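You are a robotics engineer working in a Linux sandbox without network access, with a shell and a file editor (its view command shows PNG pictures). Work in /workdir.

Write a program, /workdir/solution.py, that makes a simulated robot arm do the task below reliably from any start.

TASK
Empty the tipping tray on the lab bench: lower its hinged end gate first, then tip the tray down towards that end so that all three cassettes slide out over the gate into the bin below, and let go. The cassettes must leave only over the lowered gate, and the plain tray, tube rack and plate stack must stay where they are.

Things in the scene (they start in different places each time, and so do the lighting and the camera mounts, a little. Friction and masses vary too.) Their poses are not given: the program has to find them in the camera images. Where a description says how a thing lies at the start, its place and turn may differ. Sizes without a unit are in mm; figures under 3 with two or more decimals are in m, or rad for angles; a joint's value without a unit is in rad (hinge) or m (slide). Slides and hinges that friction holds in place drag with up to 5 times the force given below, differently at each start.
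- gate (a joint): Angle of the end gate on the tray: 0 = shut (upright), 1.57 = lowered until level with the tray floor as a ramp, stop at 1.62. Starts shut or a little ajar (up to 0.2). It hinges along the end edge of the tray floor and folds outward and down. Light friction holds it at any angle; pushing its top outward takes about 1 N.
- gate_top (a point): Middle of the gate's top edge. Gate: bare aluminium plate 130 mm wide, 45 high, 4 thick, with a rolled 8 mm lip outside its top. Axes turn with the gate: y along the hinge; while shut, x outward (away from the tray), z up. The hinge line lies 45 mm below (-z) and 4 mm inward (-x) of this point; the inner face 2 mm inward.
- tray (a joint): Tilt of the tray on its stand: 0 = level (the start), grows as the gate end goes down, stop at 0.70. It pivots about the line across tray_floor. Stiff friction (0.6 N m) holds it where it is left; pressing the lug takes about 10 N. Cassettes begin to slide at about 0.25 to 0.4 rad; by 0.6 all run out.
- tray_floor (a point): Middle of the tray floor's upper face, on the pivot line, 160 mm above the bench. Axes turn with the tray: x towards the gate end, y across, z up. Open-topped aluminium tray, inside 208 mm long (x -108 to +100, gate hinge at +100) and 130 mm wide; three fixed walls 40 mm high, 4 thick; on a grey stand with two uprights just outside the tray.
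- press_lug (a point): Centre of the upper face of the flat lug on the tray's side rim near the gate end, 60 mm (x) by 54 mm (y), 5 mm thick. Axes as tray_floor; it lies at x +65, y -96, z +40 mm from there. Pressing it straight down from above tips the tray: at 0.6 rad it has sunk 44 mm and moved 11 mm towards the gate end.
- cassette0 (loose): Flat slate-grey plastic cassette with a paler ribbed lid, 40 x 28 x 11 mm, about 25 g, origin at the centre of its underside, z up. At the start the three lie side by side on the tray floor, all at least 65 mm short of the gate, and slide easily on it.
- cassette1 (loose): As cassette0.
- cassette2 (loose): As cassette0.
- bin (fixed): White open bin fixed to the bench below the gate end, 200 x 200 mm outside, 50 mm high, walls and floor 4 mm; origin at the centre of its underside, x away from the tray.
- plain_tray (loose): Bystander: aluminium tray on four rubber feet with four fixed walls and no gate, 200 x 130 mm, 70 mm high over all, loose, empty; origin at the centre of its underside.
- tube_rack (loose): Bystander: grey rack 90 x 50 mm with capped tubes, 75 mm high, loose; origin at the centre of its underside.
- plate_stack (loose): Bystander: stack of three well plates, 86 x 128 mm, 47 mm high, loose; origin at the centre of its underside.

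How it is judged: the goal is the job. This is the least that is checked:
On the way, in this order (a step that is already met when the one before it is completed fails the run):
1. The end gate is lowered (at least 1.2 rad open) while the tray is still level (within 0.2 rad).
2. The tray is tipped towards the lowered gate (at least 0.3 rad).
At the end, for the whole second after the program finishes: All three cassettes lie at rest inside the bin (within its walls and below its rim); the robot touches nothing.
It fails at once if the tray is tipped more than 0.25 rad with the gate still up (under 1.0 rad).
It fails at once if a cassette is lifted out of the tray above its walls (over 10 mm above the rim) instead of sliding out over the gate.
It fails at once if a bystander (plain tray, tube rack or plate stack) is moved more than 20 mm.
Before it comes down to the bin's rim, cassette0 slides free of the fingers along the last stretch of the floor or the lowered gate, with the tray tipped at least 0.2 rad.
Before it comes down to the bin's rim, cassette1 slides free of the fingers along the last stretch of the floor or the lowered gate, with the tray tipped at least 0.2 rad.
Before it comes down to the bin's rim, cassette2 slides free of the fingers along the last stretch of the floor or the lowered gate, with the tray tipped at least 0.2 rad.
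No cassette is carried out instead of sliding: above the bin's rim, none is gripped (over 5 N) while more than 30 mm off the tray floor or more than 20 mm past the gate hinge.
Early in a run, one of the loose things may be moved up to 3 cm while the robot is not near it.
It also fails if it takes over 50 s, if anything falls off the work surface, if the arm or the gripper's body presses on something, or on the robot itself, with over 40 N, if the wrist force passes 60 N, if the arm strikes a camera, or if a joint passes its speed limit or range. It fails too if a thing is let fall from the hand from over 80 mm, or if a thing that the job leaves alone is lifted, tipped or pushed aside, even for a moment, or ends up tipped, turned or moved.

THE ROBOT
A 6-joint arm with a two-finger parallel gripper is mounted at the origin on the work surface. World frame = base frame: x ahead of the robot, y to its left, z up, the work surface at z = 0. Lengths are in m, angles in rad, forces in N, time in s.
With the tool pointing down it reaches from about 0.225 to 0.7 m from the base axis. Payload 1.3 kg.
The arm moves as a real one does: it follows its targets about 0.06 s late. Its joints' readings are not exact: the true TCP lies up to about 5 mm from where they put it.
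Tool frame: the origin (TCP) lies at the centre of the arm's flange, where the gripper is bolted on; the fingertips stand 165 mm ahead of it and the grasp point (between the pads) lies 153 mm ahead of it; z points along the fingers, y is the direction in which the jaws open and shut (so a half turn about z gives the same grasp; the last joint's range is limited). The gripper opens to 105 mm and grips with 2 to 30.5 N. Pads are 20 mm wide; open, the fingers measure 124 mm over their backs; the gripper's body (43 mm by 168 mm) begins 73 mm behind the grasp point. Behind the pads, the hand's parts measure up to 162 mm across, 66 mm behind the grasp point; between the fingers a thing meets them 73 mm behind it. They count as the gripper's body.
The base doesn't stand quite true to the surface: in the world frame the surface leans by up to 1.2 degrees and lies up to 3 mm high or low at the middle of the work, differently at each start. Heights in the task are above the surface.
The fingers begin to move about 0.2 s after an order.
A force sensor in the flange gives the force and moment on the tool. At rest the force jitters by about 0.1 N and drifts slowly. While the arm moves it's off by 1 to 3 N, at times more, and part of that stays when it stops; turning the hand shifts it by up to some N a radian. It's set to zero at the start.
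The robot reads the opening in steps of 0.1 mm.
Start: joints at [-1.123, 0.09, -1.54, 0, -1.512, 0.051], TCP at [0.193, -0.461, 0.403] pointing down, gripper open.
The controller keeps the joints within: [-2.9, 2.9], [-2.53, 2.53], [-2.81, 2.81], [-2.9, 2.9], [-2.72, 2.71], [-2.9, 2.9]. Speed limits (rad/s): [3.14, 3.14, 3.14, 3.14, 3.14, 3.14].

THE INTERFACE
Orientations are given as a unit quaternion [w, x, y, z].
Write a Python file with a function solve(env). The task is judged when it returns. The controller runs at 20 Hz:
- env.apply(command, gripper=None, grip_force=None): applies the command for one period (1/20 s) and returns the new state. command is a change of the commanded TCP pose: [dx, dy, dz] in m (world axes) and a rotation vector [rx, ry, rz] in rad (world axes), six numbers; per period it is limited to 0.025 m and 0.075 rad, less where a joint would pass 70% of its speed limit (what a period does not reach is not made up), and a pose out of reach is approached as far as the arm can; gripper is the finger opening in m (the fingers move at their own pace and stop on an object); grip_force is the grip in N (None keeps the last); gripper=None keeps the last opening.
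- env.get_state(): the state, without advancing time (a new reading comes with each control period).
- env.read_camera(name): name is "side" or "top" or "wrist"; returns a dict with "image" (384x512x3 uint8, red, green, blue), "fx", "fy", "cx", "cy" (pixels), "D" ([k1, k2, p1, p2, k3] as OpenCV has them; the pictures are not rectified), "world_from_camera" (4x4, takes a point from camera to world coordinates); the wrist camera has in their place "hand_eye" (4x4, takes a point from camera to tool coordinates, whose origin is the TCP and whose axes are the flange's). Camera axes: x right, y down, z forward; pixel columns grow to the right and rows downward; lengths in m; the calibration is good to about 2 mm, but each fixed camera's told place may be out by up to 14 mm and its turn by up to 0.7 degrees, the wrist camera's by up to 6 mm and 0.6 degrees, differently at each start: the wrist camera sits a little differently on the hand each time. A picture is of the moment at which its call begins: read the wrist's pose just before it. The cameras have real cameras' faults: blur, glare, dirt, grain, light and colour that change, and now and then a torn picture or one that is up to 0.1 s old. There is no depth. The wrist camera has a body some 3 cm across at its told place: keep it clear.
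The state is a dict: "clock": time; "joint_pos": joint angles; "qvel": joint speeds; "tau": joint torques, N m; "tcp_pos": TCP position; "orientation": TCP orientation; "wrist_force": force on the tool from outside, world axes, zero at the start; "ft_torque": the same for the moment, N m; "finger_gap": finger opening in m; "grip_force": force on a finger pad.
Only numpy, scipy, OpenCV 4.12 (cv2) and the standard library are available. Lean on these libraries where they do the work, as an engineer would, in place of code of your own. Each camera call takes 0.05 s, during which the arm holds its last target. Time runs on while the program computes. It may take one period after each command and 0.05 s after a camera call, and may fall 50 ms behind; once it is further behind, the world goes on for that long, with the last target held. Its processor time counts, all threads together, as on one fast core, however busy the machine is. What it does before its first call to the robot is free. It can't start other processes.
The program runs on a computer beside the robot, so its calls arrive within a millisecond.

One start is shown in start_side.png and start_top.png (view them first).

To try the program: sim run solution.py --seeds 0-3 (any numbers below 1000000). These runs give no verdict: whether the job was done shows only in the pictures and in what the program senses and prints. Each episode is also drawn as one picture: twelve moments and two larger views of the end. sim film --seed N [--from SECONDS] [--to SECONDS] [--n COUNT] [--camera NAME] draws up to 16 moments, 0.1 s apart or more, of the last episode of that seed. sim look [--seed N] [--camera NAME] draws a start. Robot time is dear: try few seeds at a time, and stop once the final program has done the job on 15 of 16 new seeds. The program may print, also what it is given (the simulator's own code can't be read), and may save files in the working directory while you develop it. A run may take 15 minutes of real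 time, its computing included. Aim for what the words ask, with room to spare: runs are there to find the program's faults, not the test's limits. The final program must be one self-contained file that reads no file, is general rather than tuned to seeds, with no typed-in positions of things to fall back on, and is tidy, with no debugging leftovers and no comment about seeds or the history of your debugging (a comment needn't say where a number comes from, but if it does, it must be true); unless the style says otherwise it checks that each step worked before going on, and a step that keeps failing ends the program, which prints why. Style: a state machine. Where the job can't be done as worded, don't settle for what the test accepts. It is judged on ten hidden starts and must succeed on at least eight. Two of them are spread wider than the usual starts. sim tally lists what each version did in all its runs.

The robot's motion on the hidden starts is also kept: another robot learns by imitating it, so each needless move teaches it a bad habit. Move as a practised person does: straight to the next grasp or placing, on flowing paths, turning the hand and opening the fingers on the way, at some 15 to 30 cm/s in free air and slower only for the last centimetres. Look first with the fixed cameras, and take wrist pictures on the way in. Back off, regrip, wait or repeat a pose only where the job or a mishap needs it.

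View /workdir/start_side.png

View /workdir/start_top.png

```bash
cd /workdir; ls -la; sim --help; sim run --help; sim look --help; sim film --help; nproc; python3 -V
```

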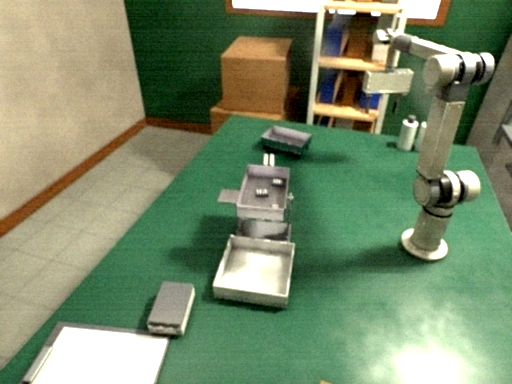

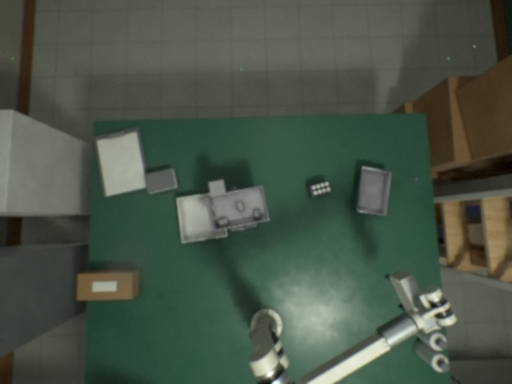

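```text
total 524
drwxr-xr-x  3 agent agent   4096 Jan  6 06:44 .
drwxr-xr-x 23 root  root    4096 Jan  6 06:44 ..
drwxr-xr-x  2 agent agent   4096 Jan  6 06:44 pics
-rw-r--r--  1 agent agent 296397 Jan  1  1970 start_side.png
-rw-r--r--  1 agent agent 223416 Jan  1  1970 start_top.png
usage: sim [-h] {run,look,film,tally} ...

positional arguments:
  {run,look,film,tally}

options:
  -h, --help            show this help message and exit
usage: sim run [-h] [--seeds SEEDS] [--film] program

positional arguments:
  program

options:
  -h, --help     show this help message and exit
  --seeds SEEDS
  --film
usage: sim look [-h] [--seed SEED] [--camera CAMERA]

options:
  -h, --help       show this help message and exit
  --seed SEED
  --camera CAMERA
usage: sim film [-h] [--seed SEED] [--from START] [--to STOP] [--n N]
                [--camera CAMERA]

options:
  -h, --help       show this help message and exit
  --seed SEED
  --from START
  --to STOP
  --n N
  --camera CAMERA
4
Python 3.13.15
```

```bash
cd /workdir; for s in 0 1 2 3 4 5; do sim look --seed $s; done; ls pics; sim tally; python3 -c "import cv2,scipy,numpy;print(cv2.__version__,scipy.__version__,numpy.__version__)"; python3 -c "import matplotlib"
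```

```text
picture: /workdir/pics/look_1.png
picture: /workdir/pics/look_2.png
picture: /workdir/pics/look_3.png
picture: /workdir/pics/look_4.png
picture: /workdir/pics/look_5.png
picture: /workdir/pics/look_6.png
look_1.png
look_2.png
look_3.png
look_4.png
look_5.png
look_6.png
no runs yet
4.12.0 1.16.1 2.3.5
Traceback (most recent call last):
  File "<string>", line 1, in <module>
    import matplotlib
ModuleNotFoundError: No module named 'matplotlib'
```

```bash
cd /workdir; python3 -c "
import cv2,numpy as np
ims=[cv2.imread(f'pics/look_{i}.png') for i in range(1,7)]
print([i.shape for i in ims])
"
```

View /workdir/pics/look_1.png

```text
[(384, 512, 3), (384, 512, 3), (384, 512, 3), (384, 512, 3), (384, 512, 3), (384, 512, 3)]
```

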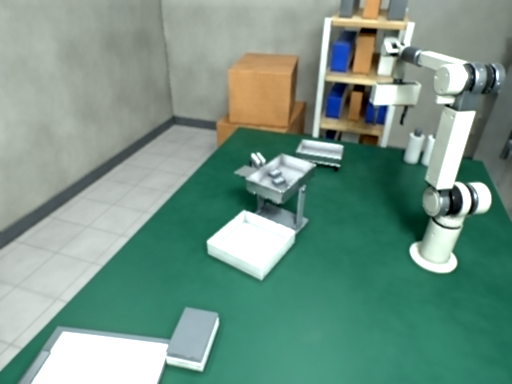

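```bash
cd /workdir; mkdir -p looks; for s in $(seq 0 23); do for c in side top; do p=$(sim look --seed $s --camera $c | awk '{print $2}'); mv $p looks/${c}_$s.png; done; done; sim look --seed 0 --camera wrist; python3 -c "
import cv2,numpy as np
for c in ('side','top'):
  ims=[cv2.imread(f'looks/{c}_{i}.png') for i in range(24)]
  if c=='top': ims=[i[90:330,70:450] for i in ims]
  else: ims=[i[90:330,90:470] for i in ims]
  cv2.imwrite(f'm_{c}.png',np.vstack([np.hstack(ims[r*4:r*4+4]) for r in range(6)]))
"
```

View /workdir/m_top.png

View /workdir/m_side.png

```text
picture: /workdir/pics/look_55.png
```

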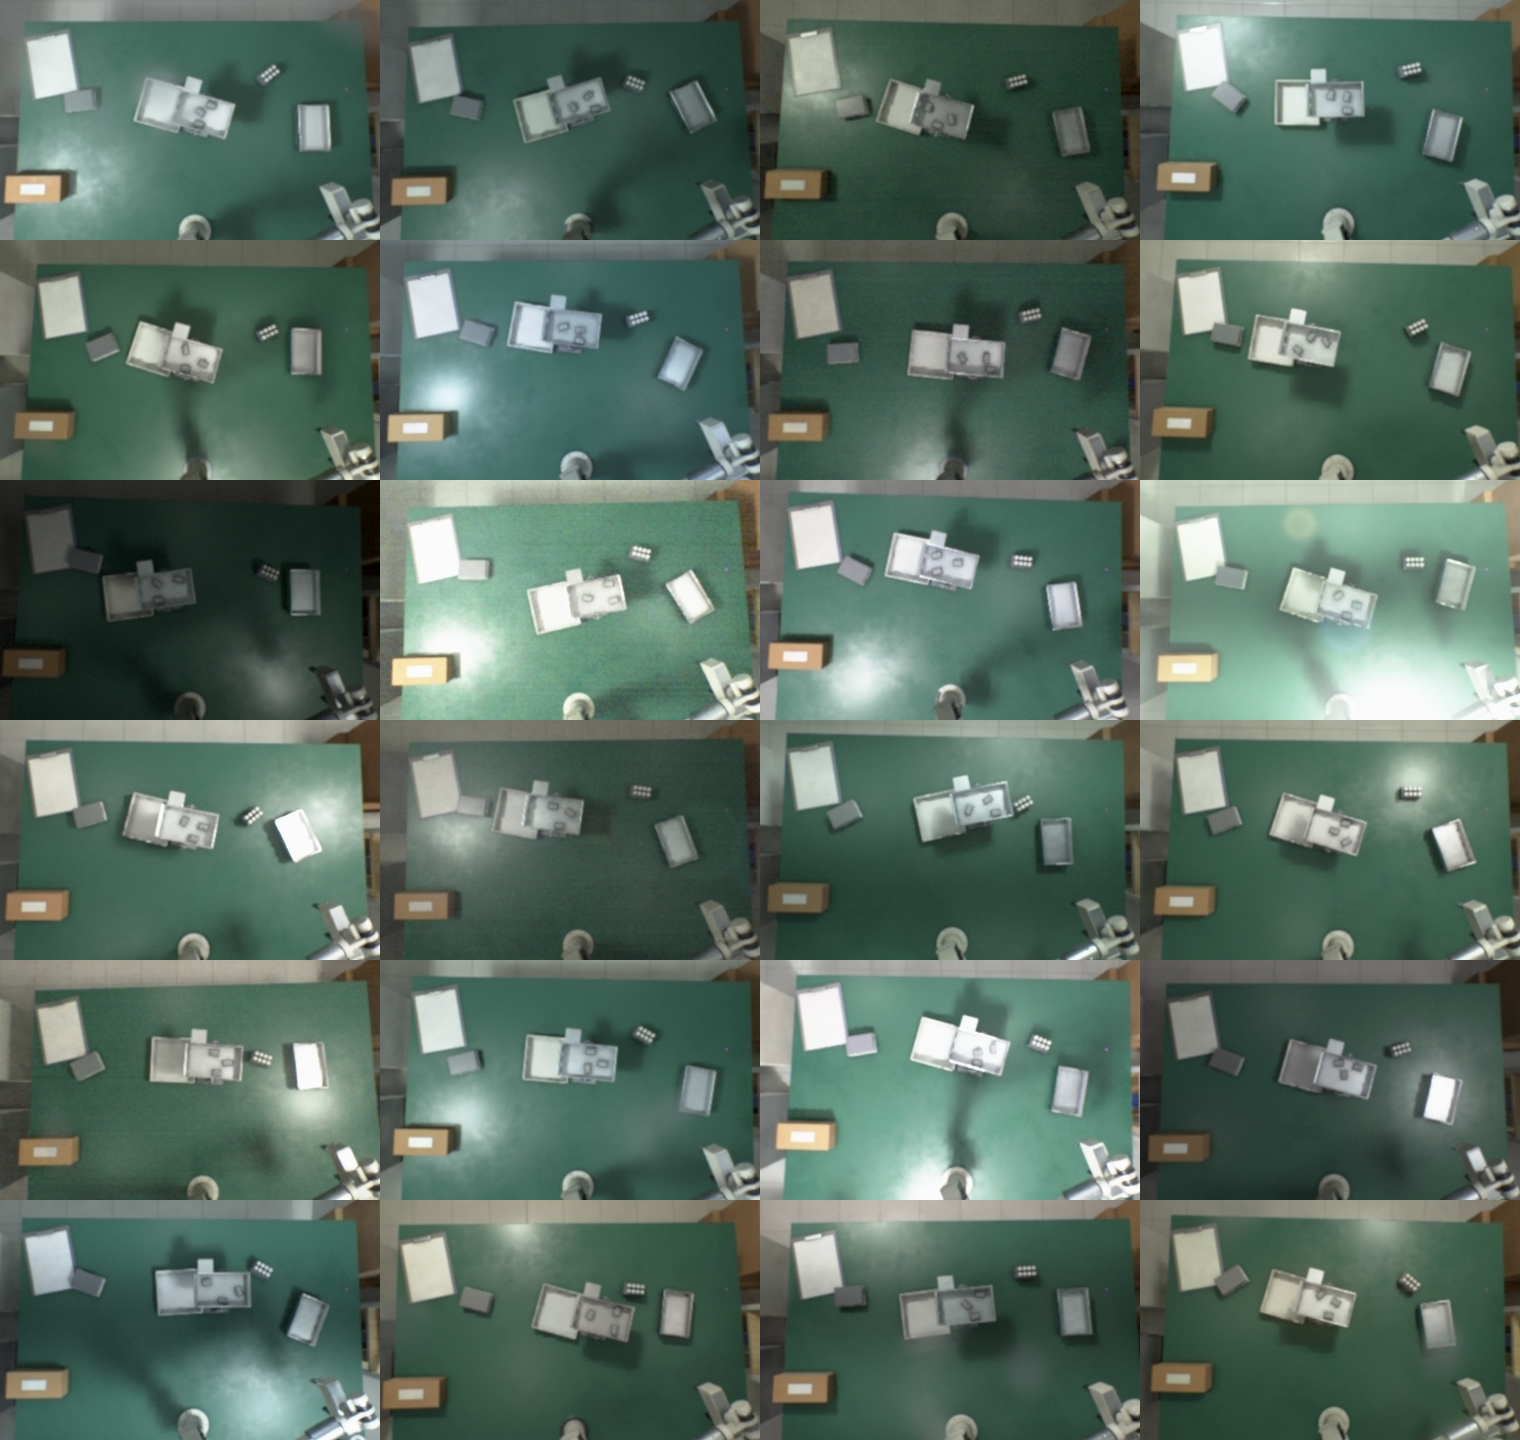

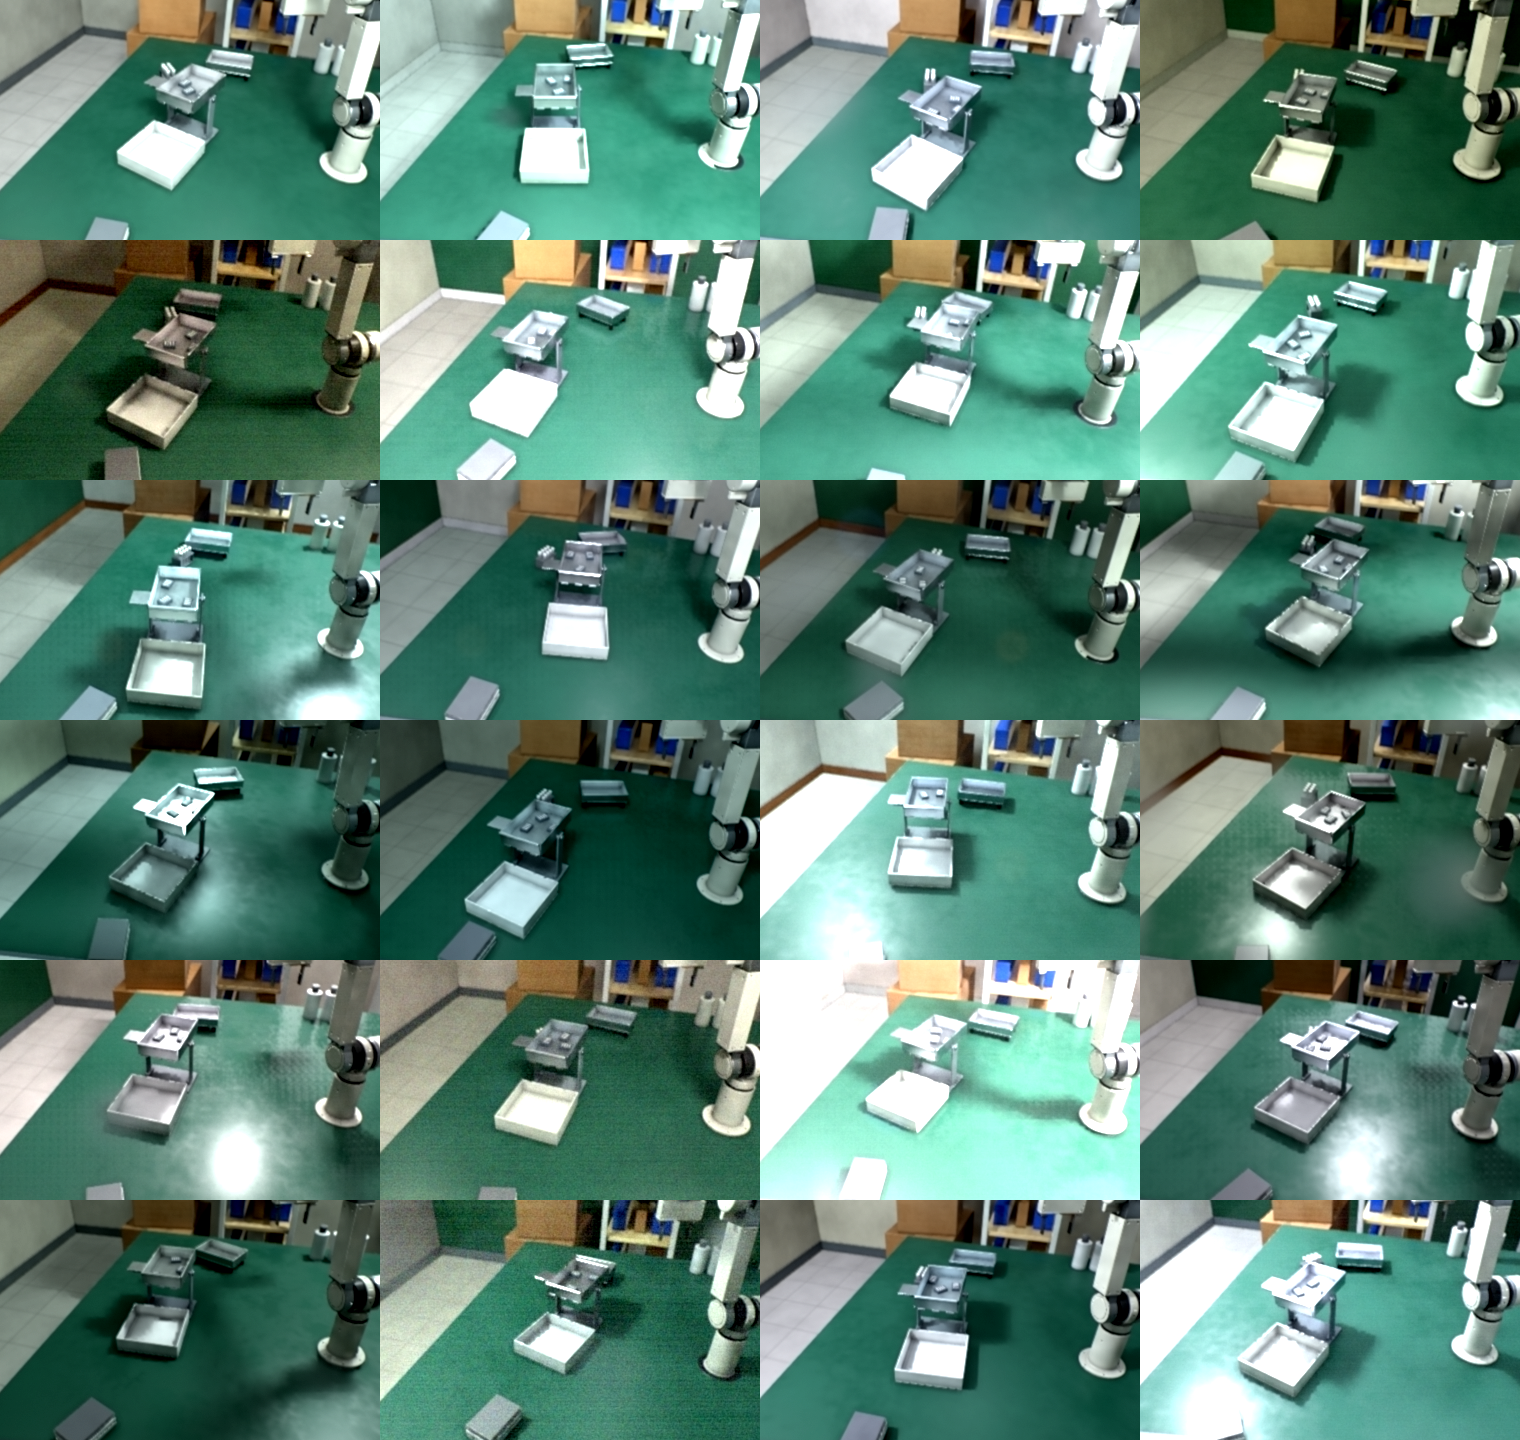

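```bash
cd /workdir; mkdir -p data; cat > cap.py <<'E'
import pickle,time,os
def solve(env):
    s=env.get_state()
    d={'state':s}
    for n in ('top','side','wrist'):
        d[n]=env.read_camera(n)
    d['top2']=env.read_camera('top'); d['side2']=env.read_camera('side')
    k=len(os.listdir('/workdir/data'))
    pickle.dump(d,open(f'/workdir/data/cap_{time.time_ns()}.pkl','wb'))
    print(s)
    for n in ('top','side','wrist'): print(n,{k:v for k,v in d[n].items() if k!='image'})
E
time sim run cap.py --seeds 0-1; ls data
```

View /workdir/pics/look_55.png

```text
seed 0: ran (1.55 s)
  peaks (forces smoothed over 0.04 s; joint_speed as a share of its limit): {'wrist_N': 0.02, 'joint_speed': 0.0}
  printed:
    {'clock': 0.0, 'joint_pos': array([-1.12350594e+00,  9.09287183e-02, -1.54186737e+00,  1.22921870e-04,
           -1.51150537e+00,  5.04740291e-02]), 'qvel': array([ 0.00084771, -0.00026799, -0.00041985, -0.00023464, -0.0001223 ,
            0.00076567]), 'tau': array([ -0.02248268, -11.46920004,   8.27909484,  -0.3767855 ,
             0.01188208,   0.01383867]), 'tcp_pos': array([ 0.19315554, -0.46094235,  0.40191468]), 'orientation': array([-7.45022285e-04,  8.32608739e-01, -5.53859954e-01, -1.13274172e-03]), 'wrist_force': array([0., 0., 0.]), 'ft_torque': array([-7.27759430e-05, -1.02398077e-03,  6.19416616e-04]), 'grip_force': 0.0, 'finger_gap': 0.105056}
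    top {'fx': 277.58933333333334, 'fy': 277.58933333333334, 'cx': 257.548, 'cy': 188.236, 'D': array([0., 0., 0., 0., 0.]), 'world_from_camera': array([[-0.01303776, -0.99633791,  0.08450314,  0.48498567],
           [-0.99986867,  0.01380404,  0.00849012,  0.01961609],
           [-0.00962551, -0.08438135, -0.99638704,  1.28022801],
           [ 0.        ,  0.        ,  0.        ,  1.        ]])}
    side {'fx': 350.6773333333333, 'fy': 350.6773333333333, 'cx': 255.5, 'cy': 191.5, 'D': array([-0.05,  0.06,  0.  ,  0.  ,  0.  ]), 'world_from_camera': array([[-0.948995  , -0.18962916,  0.25189138,  0.28917278],
           [-0.3147853 ,  0.5246136 , -0.79100619,  0.93893341],
           [ 0.01785219, -0.82995262, -0.55754815,  0.76765031],
           [ 0.        ,  0.        ,  0.        ,  1.        ]])}
    wrist {'fx': 346.44000000000005, 'fy': 345.97600000000006, 'cx': 253.7, 'cy': 192.276, 'D': array([-0.05217,  0.05894,  0.00016,  0.00083, -0.01939]), 'hand_eye': array([[ 3.03841583e-04, -9.51636965e-01, -3.07224666e-01,
             8.11543553e-02],
           [ 9.99999900e-01,  1.87888548e-04,  4.06998131e-04,
            -4.40342419e-03],
           [-3.29590470e-04, -3.07224759e-01,  9.51636926e-01,
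             2.00161025e-02],
           [ 0.00000000e+00,  0.00000000e+00,  0.00000000e+00,
             1.00000000e+00]])}
seed 1: ran (1.55 s)
  peaks (forces smoothed over 0.04 s; joint_speed as a share of its limit): {'wrist_N': 0.02, 'joint_speed': 0.0}
  printed:
    {'clock': 0.0, 'joint_pos': array([-1.12350848e+00,  9.09457172e-02, -1.54188416e+00,  1.01909739e-04,
           -1.51150010e+00,  5.05061667e-02]), 'qvel': array([-1.48471216e-04,  2.14300503e-04,  4.05709825e-05, -9.05537537e-05,
            1.00773205e-03,  5.92485056e-04]), 'tau': array([ 0.17431593, -9.05362993,  8.28929886, -0.34499368,  0.04315967,
            0.03216278]), 'tcp_pos': array([ 0.19315262, -0.46094502,  0.40189905]), 'orientation': array([-7.43279716e-04,  8.32599471e-01, -5.53873853e-01, -1.15036752e-03]), 'wrist_force': array([0., 0., 0.]), 'ft_torque': array([0.01186852, 0.00791189, 0.00447219]), 'grip_force': 0.0, 'finger_gap': 0.105056}
    top {'fx': 277.58933333333334, 'fy': 277.58933333333334, 'cx': 257.548, 'cy': 188.236, 'D': array([0., 0., 0., 0., 0.]), 'world_from_camera': array([[-0.02027237, -0.99676977,  0.07771141,  0.47768781],
           [-0.99978061,  0.02062042,  0.00367889,  0.0485605 ],
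           [-0.00526945, -0.07761978, -0.99696911,  1.29462732],
           [ 0.        ,  0.        ,  0.        ,  1.        ]])}
    side {'fx': 350.6773333333333, 'fy': 350.6773333333333, 'cx': 255.5, 'cy': 191.5, 'D': array([-0.05,  0.06,  0.  ,  0.  ,  0.  ]), 'world_from_camera': array([[-0.95818804, -0.15953467,  0.23753815,  0.30114657],
           [-0.2861365 ,  0.5305691 , -0.79788617,  0.96210598],
           [ 0.00126011, -0.83249332, -0.55403366,  0.77471528],
           [ 0.        ,  0.        ,  0.        ,  1.        ]])}
    wrist {'fx': 346.44000000000005, 'fy': 345.97600000000006, 'cx': 253.7, 'cy': 192.276, 'D': array([-0.05217,  0.05894,  0.00016,  0.00083, -0.01939]), 'hand_eye': array([[ 3.03841583e-04, -9.51636965e-01, -3.07224666e-01,
             8.11543925e-02],
           [ 9.99999900e-01,  1.87888548e-04,  4.06998131e-04,
            -4.40370801e-03],
           [-3.29590470e-04, -3.07224759e-01,  9.51636926e-01,
             2.00159723e-02],
           [ 0.00000000e+00,  0.00000000e+00,  0.00000000e+00,
             1.00000000e+00]])}
2 run
cap_1799217962845270530.pkl
cap_1799217963140587888.pkl

real	0m2.950s
user	0m0.024s
sys	0m0.007s
```

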